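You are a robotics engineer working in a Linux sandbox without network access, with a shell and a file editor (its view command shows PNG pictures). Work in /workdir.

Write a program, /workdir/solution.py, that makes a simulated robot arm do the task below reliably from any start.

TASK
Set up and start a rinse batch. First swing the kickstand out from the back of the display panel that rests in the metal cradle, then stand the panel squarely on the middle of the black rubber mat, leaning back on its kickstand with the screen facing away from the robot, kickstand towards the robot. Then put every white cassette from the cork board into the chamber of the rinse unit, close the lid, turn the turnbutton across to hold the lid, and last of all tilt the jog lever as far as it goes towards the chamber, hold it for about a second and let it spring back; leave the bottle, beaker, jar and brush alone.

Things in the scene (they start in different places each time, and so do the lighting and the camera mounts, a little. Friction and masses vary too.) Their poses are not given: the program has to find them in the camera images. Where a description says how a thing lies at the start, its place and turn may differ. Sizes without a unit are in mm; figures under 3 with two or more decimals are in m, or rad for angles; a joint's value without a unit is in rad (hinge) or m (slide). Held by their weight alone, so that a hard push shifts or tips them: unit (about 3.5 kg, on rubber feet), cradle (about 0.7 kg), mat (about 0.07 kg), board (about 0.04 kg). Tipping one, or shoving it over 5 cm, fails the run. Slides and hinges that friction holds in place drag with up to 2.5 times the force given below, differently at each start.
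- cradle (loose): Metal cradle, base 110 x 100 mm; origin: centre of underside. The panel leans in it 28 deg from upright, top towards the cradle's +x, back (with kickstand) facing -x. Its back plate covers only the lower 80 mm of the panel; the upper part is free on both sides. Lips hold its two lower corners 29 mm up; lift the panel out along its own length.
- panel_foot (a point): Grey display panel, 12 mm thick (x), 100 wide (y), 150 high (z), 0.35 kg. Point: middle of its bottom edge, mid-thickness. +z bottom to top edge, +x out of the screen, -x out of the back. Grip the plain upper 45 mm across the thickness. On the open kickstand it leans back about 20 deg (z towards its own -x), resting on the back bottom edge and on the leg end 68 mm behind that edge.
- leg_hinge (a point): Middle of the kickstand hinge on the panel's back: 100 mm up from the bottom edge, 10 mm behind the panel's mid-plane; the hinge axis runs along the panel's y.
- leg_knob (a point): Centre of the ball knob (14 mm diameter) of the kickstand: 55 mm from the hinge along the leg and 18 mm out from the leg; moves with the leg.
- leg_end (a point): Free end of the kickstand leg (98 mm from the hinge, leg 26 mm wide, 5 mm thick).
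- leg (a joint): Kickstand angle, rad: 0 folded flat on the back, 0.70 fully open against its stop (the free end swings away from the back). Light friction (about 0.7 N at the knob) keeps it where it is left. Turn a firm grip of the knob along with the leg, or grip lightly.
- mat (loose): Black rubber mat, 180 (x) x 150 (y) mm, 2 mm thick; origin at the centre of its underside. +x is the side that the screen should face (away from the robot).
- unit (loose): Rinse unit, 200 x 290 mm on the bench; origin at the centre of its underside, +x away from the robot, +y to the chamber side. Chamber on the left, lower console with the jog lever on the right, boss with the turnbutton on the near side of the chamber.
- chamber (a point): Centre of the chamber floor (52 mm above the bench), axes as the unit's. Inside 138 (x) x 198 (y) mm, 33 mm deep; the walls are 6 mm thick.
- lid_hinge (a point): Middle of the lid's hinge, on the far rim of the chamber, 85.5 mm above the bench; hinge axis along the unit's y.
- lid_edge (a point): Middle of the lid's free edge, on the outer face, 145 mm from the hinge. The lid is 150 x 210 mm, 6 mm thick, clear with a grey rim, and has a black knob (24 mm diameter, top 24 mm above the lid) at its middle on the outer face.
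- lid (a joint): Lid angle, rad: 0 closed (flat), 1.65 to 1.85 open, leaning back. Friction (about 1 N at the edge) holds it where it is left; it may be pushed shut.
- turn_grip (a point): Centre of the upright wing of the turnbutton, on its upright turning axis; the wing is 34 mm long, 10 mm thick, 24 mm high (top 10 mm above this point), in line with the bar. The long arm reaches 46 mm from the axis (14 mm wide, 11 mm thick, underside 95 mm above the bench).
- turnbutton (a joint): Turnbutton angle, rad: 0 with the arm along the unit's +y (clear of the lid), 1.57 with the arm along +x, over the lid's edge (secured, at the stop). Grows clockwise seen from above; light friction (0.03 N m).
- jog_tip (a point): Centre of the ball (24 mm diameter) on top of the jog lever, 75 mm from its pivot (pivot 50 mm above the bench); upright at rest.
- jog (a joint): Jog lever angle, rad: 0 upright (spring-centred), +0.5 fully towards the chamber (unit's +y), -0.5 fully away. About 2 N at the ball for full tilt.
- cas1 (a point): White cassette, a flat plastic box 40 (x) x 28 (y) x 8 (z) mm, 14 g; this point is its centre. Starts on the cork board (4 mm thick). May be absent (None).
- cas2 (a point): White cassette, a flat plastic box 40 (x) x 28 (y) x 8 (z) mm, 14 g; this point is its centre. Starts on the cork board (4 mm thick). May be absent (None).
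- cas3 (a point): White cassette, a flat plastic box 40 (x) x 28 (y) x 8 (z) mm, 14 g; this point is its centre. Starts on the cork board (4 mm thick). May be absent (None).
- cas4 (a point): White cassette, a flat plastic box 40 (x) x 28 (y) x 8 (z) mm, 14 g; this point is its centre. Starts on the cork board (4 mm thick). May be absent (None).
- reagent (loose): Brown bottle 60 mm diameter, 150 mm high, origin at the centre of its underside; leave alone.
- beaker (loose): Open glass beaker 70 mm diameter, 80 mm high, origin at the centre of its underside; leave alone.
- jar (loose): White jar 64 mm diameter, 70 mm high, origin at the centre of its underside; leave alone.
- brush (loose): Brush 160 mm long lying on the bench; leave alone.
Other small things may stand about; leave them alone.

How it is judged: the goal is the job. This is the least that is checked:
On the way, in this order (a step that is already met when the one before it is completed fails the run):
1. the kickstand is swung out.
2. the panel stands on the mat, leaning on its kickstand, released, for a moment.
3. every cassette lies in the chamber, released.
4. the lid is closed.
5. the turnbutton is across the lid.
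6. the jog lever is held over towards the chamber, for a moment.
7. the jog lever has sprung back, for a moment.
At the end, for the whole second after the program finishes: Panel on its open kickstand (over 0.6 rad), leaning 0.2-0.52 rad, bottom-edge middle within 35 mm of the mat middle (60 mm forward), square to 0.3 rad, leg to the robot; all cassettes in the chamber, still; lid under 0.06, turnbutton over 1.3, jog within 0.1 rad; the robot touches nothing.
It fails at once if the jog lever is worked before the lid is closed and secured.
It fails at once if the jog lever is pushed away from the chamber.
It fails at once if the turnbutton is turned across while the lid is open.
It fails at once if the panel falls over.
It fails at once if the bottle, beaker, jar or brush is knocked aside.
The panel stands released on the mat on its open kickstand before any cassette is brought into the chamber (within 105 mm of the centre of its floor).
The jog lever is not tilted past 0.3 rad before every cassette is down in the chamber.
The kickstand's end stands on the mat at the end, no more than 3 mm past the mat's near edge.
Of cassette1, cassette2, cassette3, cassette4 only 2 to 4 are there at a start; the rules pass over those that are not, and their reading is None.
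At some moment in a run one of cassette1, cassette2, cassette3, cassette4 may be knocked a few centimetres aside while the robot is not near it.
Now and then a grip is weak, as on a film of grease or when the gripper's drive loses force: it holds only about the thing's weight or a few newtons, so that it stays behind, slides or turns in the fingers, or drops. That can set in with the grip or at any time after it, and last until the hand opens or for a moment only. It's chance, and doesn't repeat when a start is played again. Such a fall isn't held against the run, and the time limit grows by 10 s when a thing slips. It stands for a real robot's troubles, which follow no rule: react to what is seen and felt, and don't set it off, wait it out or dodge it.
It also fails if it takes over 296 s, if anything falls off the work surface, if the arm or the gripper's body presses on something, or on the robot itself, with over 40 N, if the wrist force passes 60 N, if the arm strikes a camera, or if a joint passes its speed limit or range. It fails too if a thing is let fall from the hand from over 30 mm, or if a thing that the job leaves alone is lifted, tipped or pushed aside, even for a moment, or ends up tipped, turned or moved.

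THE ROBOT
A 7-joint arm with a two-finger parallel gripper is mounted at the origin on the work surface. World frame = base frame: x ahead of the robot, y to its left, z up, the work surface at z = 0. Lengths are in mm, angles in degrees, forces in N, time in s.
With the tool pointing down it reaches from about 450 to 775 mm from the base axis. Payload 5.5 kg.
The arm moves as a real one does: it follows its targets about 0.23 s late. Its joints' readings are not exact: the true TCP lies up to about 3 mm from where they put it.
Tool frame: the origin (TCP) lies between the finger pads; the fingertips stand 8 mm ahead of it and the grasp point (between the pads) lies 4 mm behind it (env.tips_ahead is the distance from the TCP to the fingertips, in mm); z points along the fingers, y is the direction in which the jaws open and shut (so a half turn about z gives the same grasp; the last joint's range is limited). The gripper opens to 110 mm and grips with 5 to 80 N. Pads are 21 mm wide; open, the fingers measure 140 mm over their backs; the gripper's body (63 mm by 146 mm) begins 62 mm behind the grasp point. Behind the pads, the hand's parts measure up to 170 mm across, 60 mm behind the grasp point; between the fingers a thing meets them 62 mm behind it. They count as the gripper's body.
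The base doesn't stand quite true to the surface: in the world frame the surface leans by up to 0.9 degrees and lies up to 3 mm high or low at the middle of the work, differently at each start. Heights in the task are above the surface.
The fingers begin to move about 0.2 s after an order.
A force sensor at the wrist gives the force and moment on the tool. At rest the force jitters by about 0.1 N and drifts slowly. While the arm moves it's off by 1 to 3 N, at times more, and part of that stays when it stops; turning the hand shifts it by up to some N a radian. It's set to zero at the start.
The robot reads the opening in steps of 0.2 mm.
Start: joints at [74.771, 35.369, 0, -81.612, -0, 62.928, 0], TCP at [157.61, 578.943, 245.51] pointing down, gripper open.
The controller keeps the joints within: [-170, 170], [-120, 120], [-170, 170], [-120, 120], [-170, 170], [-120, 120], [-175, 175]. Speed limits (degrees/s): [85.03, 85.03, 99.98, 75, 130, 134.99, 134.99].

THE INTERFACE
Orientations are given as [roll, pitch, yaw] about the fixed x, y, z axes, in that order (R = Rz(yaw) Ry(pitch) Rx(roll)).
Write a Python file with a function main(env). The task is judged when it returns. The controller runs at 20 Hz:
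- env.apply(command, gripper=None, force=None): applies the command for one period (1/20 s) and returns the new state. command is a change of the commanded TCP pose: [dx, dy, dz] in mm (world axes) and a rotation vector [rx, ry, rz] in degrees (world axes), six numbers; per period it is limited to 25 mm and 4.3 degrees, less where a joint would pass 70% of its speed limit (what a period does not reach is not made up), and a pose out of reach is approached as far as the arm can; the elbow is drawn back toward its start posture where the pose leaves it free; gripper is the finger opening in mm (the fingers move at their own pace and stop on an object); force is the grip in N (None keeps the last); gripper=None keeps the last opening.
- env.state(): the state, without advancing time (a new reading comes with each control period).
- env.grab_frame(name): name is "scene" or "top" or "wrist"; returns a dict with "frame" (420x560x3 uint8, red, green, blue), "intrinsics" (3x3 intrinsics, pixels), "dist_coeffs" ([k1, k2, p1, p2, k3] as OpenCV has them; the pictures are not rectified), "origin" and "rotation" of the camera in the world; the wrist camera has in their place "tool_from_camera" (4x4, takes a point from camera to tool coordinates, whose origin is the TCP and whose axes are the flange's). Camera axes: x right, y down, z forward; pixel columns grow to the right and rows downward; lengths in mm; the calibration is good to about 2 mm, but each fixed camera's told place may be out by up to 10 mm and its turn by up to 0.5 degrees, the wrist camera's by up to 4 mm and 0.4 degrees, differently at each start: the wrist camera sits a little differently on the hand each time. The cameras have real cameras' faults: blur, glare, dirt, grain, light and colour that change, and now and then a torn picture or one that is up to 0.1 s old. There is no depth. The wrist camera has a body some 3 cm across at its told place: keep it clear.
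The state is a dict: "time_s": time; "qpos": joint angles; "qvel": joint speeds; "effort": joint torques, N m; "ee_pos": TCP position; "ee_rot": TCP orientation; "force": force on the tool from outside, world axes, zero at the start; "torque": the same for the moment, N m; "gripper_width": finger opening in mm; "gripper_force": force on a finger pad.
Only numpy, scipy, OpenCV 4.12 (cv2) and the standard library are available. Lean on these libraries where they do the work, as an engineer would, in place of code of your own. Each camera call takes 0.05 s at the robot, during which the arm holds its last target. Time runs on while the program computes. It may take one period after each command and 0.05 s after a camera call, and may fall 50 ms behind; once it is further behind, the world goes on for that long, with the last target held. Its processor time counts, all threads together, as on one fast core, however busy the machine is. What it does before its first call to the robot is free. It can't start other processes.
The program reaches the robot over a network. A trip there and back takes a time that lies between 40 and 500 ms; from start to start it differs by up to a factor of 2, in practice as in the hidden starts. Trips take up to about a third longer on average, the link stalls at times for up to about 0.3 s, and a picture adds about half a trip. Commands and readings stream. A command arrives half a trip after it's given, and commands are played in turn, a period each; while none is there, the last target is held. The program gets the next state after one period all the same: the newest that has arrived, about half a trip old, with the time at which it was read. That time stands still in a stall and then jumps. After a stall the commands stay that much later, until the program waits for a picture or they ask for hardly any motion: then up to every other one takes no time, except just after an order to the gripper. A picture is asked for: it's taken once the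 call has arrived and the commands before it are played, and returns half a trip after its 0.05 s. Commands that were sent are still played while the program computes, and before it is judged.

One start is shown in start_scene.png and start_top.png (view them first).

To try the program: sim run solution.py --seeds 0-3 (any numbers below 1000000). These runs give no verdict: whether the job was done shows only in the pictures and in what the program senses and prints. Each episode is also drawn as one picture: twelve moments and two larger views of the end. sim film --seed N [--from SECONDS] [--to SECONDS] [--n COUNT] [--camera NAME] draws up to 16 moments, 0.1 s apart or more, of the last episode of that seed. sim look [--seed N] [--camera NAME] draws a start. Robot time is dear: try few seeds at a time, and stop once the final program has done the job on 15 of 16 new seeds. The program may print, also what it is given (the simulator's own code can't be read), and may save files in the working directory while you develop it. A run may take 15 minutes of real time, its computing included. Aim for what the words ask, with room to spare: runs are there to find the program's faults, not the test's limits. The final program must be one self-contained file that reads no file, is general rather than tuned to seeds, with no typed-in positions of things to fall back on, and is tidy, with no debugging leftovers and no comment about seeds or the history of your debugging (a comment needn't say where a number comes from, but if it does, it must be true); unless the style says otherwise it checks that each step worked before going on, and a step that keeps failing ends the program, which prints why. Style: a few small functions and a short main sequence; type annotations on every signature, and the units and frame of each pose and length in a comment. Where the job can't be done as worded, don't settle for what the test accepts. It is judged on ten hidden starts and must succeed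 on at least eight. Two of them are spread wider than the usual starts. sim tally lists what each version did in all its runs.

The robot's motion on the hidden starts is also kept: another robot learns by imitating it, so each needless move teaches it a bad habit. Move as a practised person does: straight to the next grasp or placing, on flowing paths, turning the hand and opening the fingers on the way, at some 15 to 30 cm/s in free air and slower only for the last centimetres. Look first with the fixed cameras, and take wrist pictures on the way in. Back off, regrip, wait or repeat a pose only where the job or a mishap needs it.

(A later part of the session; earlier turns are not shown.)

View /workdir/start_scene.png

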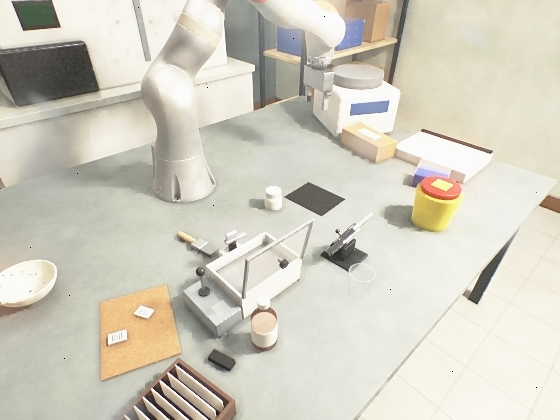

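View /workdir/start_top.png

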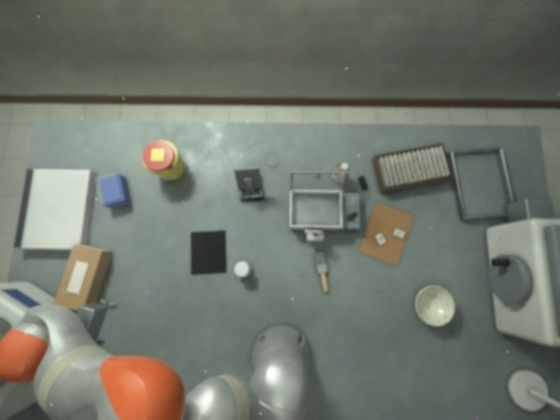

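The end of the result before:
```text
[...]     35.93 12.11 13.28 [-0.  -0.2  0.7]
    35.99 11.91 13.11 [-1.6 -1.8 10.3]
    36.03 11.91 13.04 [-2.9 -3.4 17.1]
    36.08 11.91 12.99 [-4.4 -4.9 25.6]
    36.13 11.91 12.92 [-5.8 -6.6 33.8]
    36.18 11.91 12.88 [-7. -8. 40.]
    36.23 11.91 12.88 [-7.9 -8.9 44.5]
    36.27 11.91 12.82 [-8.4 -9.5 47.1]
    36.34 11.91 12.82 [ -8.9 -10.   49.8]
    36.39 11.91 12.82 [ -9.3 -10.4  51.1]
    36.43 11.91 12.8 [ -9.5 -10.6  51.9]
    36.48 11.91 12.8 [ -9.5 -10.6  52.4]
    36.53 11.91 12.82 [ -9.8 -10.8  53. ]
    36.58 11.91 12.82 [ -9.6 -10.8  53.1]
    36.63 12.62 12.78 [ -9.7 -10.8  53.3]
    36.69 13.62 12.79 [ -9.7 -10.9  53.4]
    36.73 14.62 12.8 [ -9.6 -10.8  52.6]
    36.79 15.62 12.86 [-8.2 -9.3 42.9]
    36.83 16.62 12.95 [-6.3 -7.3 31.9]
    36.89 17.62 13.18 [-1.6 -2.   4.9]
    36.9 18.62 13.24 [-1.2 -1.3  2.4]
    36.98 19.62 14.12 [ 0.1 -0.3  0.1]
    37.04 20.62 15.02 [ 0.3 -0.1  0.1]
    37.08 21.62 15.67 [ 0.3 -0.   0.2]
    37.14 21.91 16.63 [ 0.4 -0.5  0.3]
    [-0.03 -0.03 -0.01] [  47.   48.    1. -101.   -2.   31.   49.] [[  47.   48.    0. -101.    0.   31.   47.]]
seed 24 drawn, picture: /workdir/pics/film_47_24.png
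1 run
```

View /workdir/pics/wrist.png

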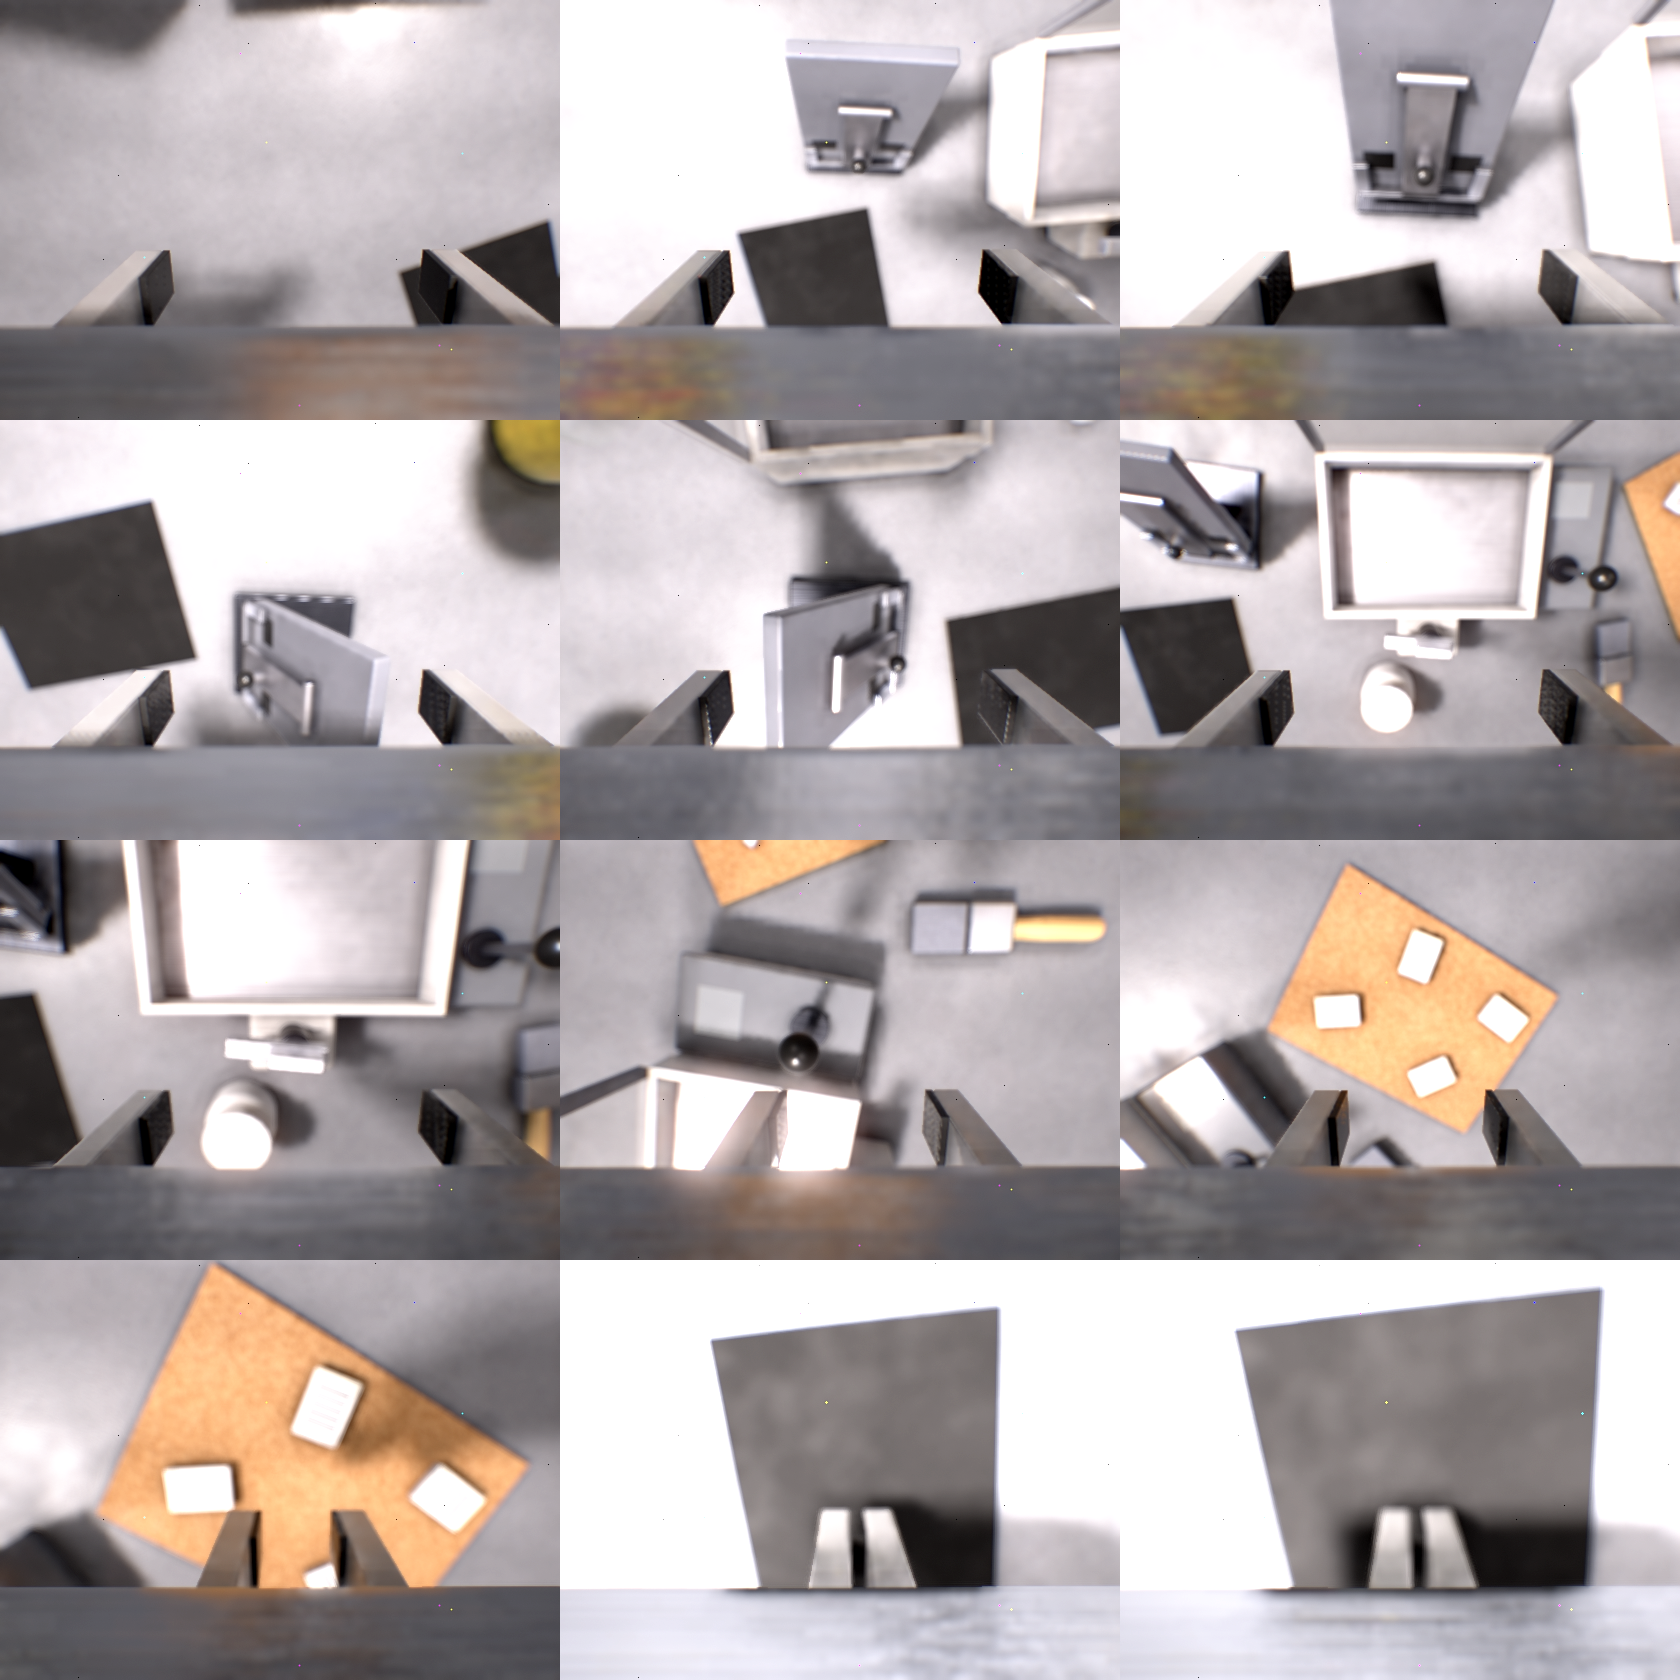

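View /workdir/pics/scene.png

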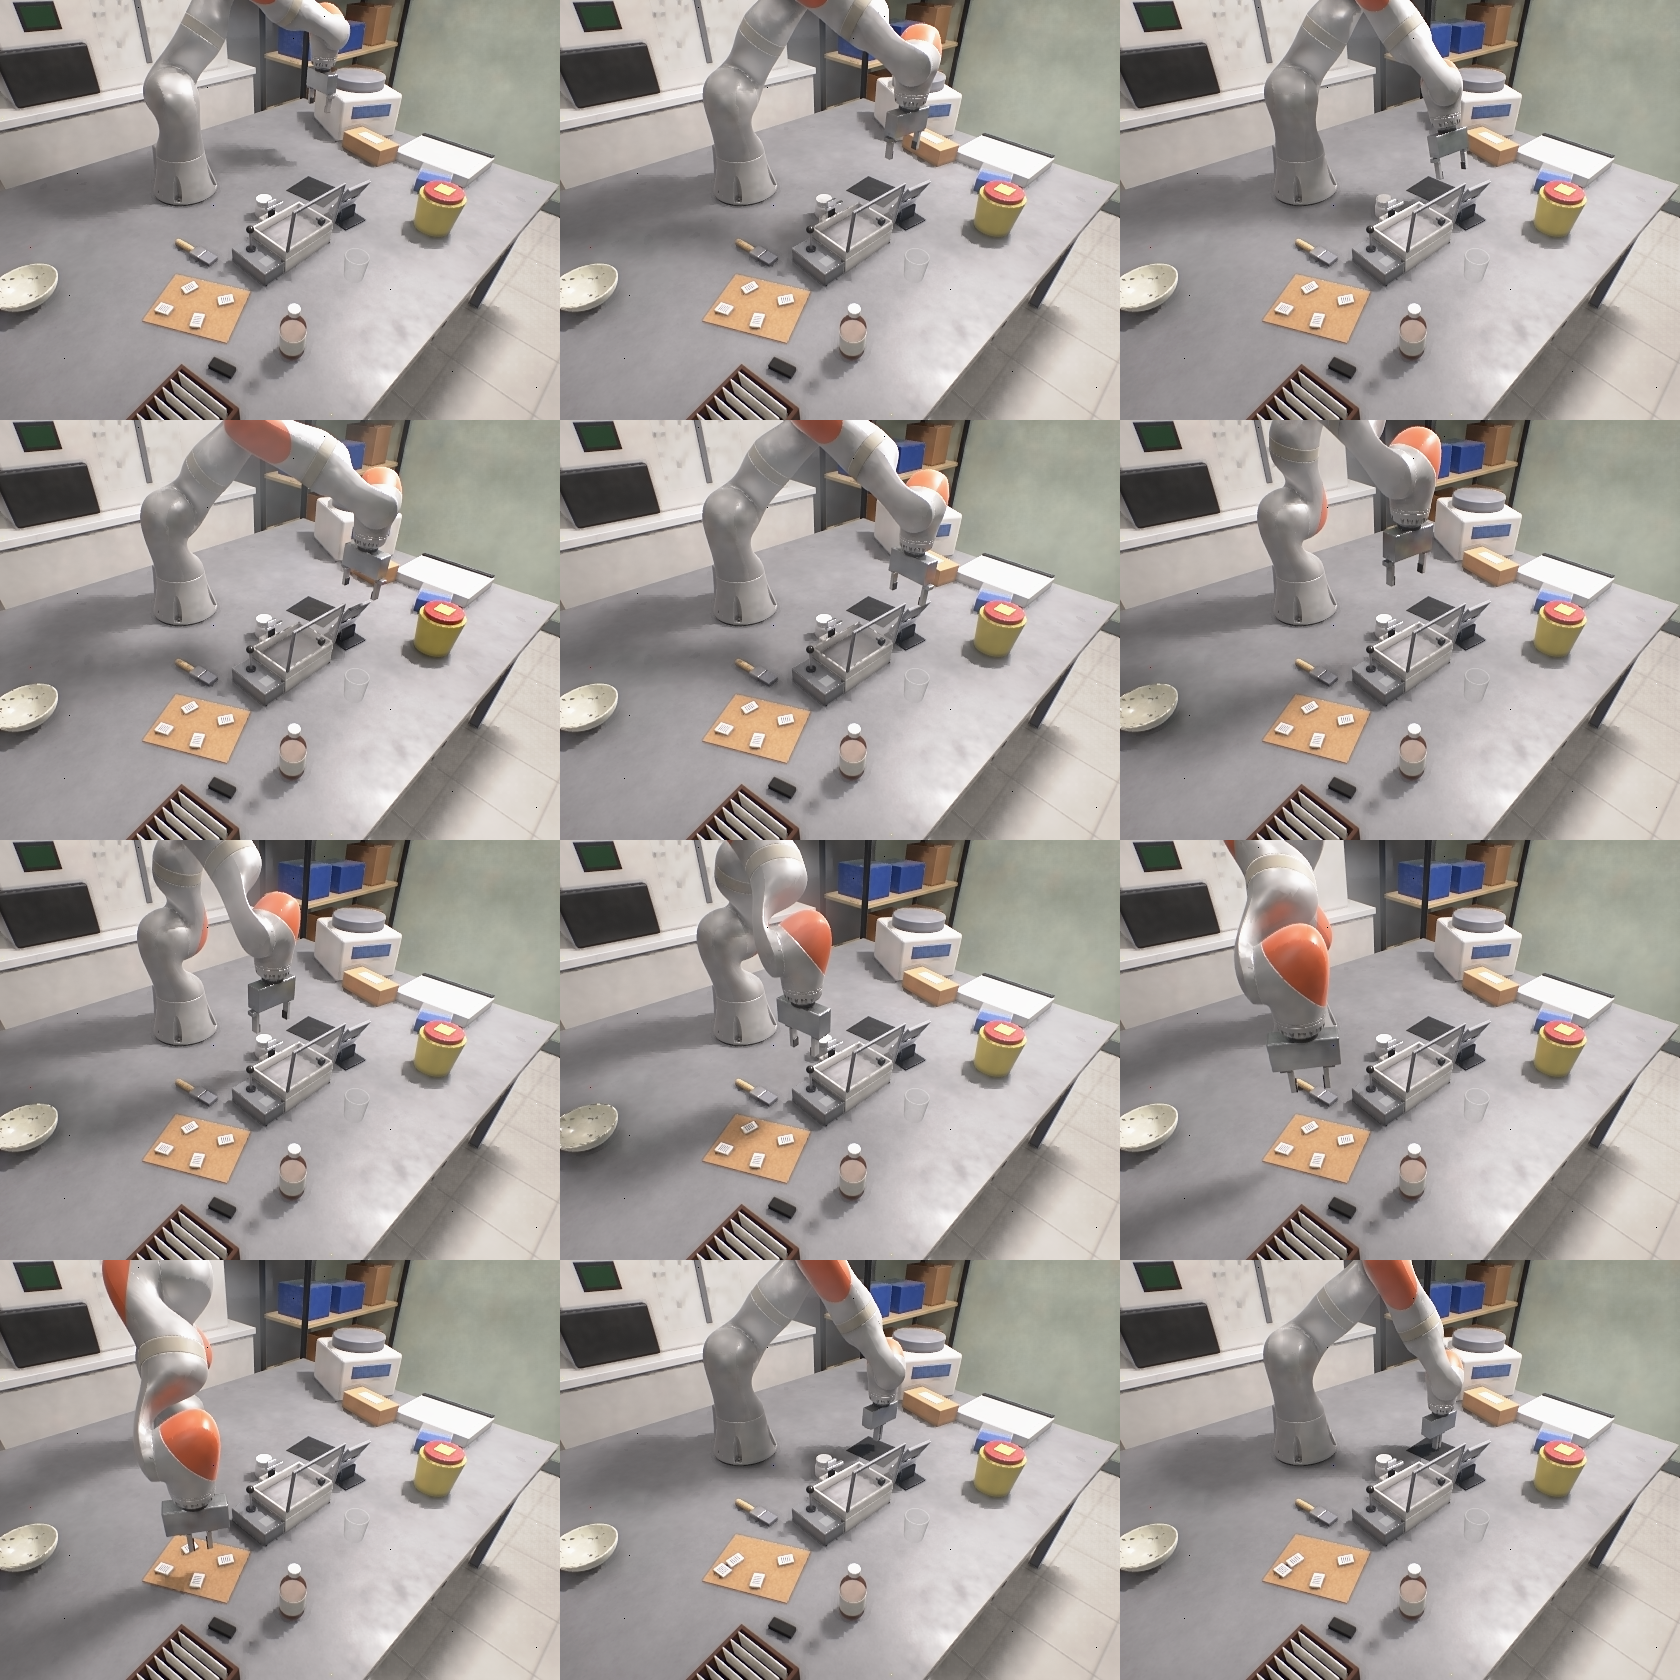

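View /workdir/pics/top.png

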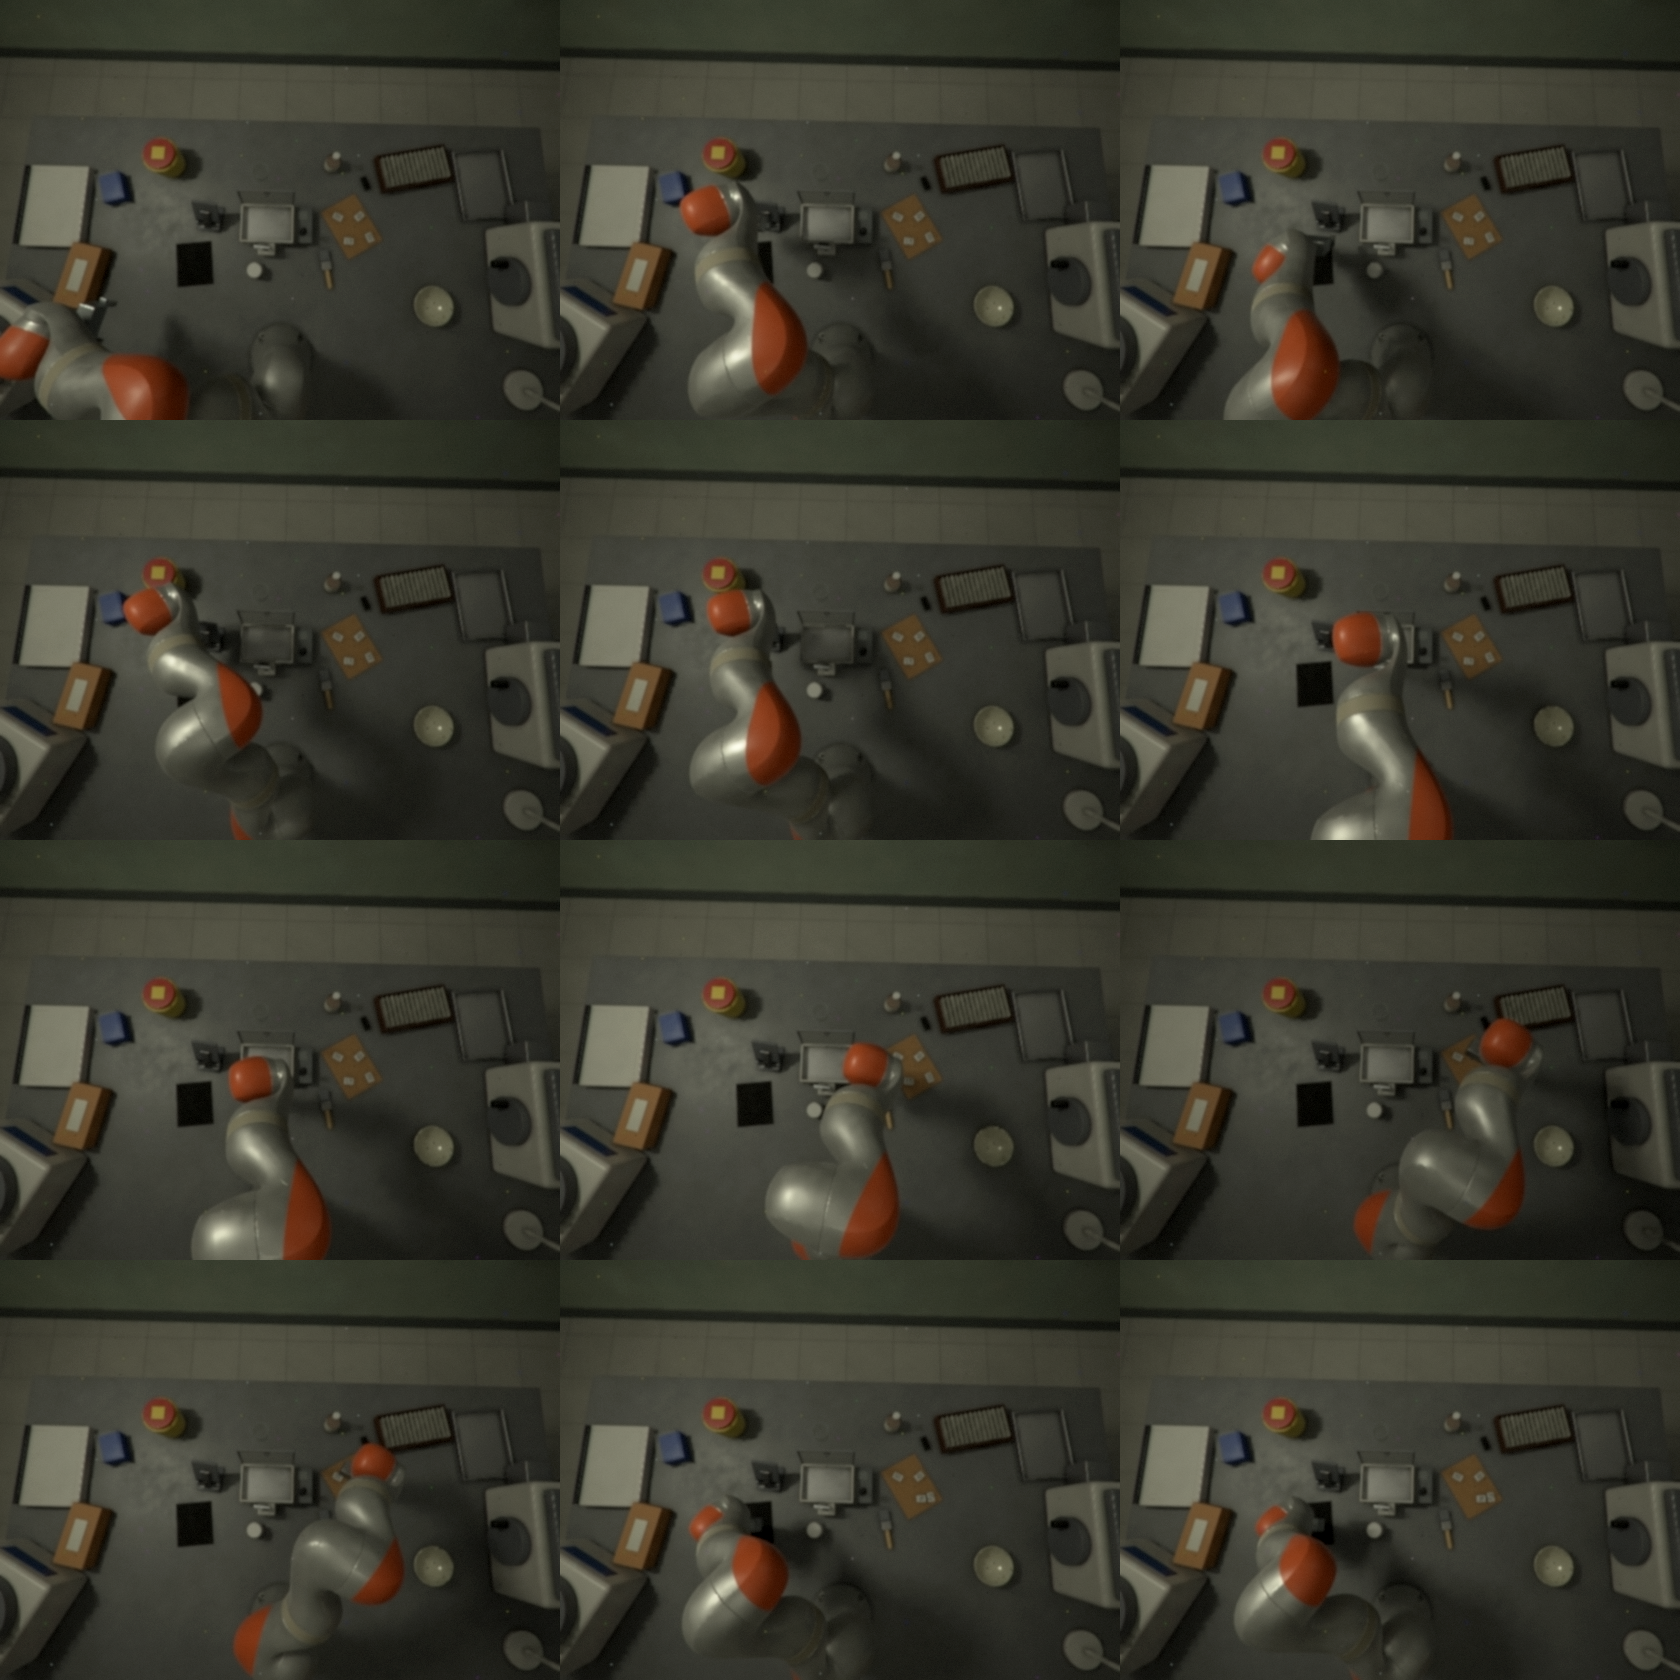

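```bash
cd /workdir; cat > g.py <<'E'
import pickle,cv2,numpy as np
from scipy.spatial.transform import Rotation as Ro
log,pics=pickle.load(open('d/e24.pkl','rb'))
def crop(i,n,x,y,w,h,k):
    im=cv2.resize(pics[i][n]['frame'][y:y+h,x:x+w,::-1],None,fx=k,fy=k,interpolation=cv2.INTER_CUBIC)
    return im
a=np.hstack([crop(2,'wrist',200,20,220,220,3),crop(3,'wrist',200,140,220,220,3),crop(4,'wrist',170,130,220,220,3)])
b=np.hstack([crop(8,'scene',120,130,110,110,6),crop(4,'scene',310,100,110,110,6),crop(0,'scene',130,110,110,110,6)])
c=np.hstack([crop(6,'wrist',170,100,220,220,3),crop(0,'scene',225,175,110,110,6),crop(0,'top',40,260,110,110,6)])
cv2.imwrite('pics/z.png',np.vstack([a,b,c]))
def bp(i,u,v,z):
    f=pics[i]['wrist'];s=pics[i]['state'];T=np.eye(4);T[:3,:3]=Ro.from_euler('xyz',s['ee_rot'],degrees=True).as_matrix();T[:3,3]=s['ee_pos'];T=T@f['tool_from_camera']
    r=T[:3,:3]@np.r_[cv2.undistortPoints(np.array([[[u,v]]],float),f['intrinsics'],f['dist_coeffs'])[0,0],1]
    return (T[:3,3]+r*(z-T[2,3])/r[2]).round(1)
for nm,u,v,z in [('rim',195,32,85),('rim',432,35,85),('rim',416,198,85),('rim',205,198,85),('ball',483,158,125),('piv',443,150,48),('con',493,49,48),('con',473,189,48),('boss',277,228,75),('boss',338,228,75),('bar',264,222,106),('bar',334,229,106)]: print(nm,bp(5,u,v,z))
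for nm,u,v,z in [('ball',238,212,125),('con',681-560+0,112,48),('con',874-560,149,48),('con',678-560,210,48),('rim',648-560,227,85),('rim',861-560,262,85)]: print(nm,bp(7,u,v,z))
for nm,i,u,v,z in [('base',3,235,175,5),('base',3,354,178,5),('base',4,348,162,5),('base',4,230,158,5),('top',1,227,40,145),('top',1,400,48,145),('knob',1,299,165,62),('knob',2,304,174,62),('knob',3,245,260,62),('knob',4,338,244,62)]: print(nm,bp(i,u,v,z))
E
python3 g.py
```

View /workdir/pics/z.png

```text
rim [600.8 177.4  85. ]
rim [598.3 -34.1  85. ]
rim [448.6 -34.3  85. ]
rim [448.8 177.6  85. ]
ball [493.4 -73.4 125. ]
piv [493.1 -72.8  48. ]
con [ 593.6 -111.2   48. ]
con [ 450.2 -111.8   48. ]
boss [413.8 105.9  75. ]
boss [413.7  41.5  75. ]
bar [430.  117.4 106. ]
bar [422.9  50.3 106. ]
ball [495.4 -79.9 125. ]
con [ 598.7 -117.9   48. ]
con [ 453.1 -115.6   48. ]
con [597.5 -41.9  48. ]
rim [601.  -39.1  85. ]
rim [450.3 -39.1  85. ]
base [495.6 369.7   5. ]
base [605.1 357.2   5. ]
base [489.9 267.5   5. ]
base [596.9 254.3   5. ]
top [600.5 357.1 145. ]
top [587.  253.6 145. ]
knob [510.  317.8  62. ]
knob [517.6 316.4  62. ]
knob [504.1 308.6  62. ]
knob [510.1 324.2  62. ]
```

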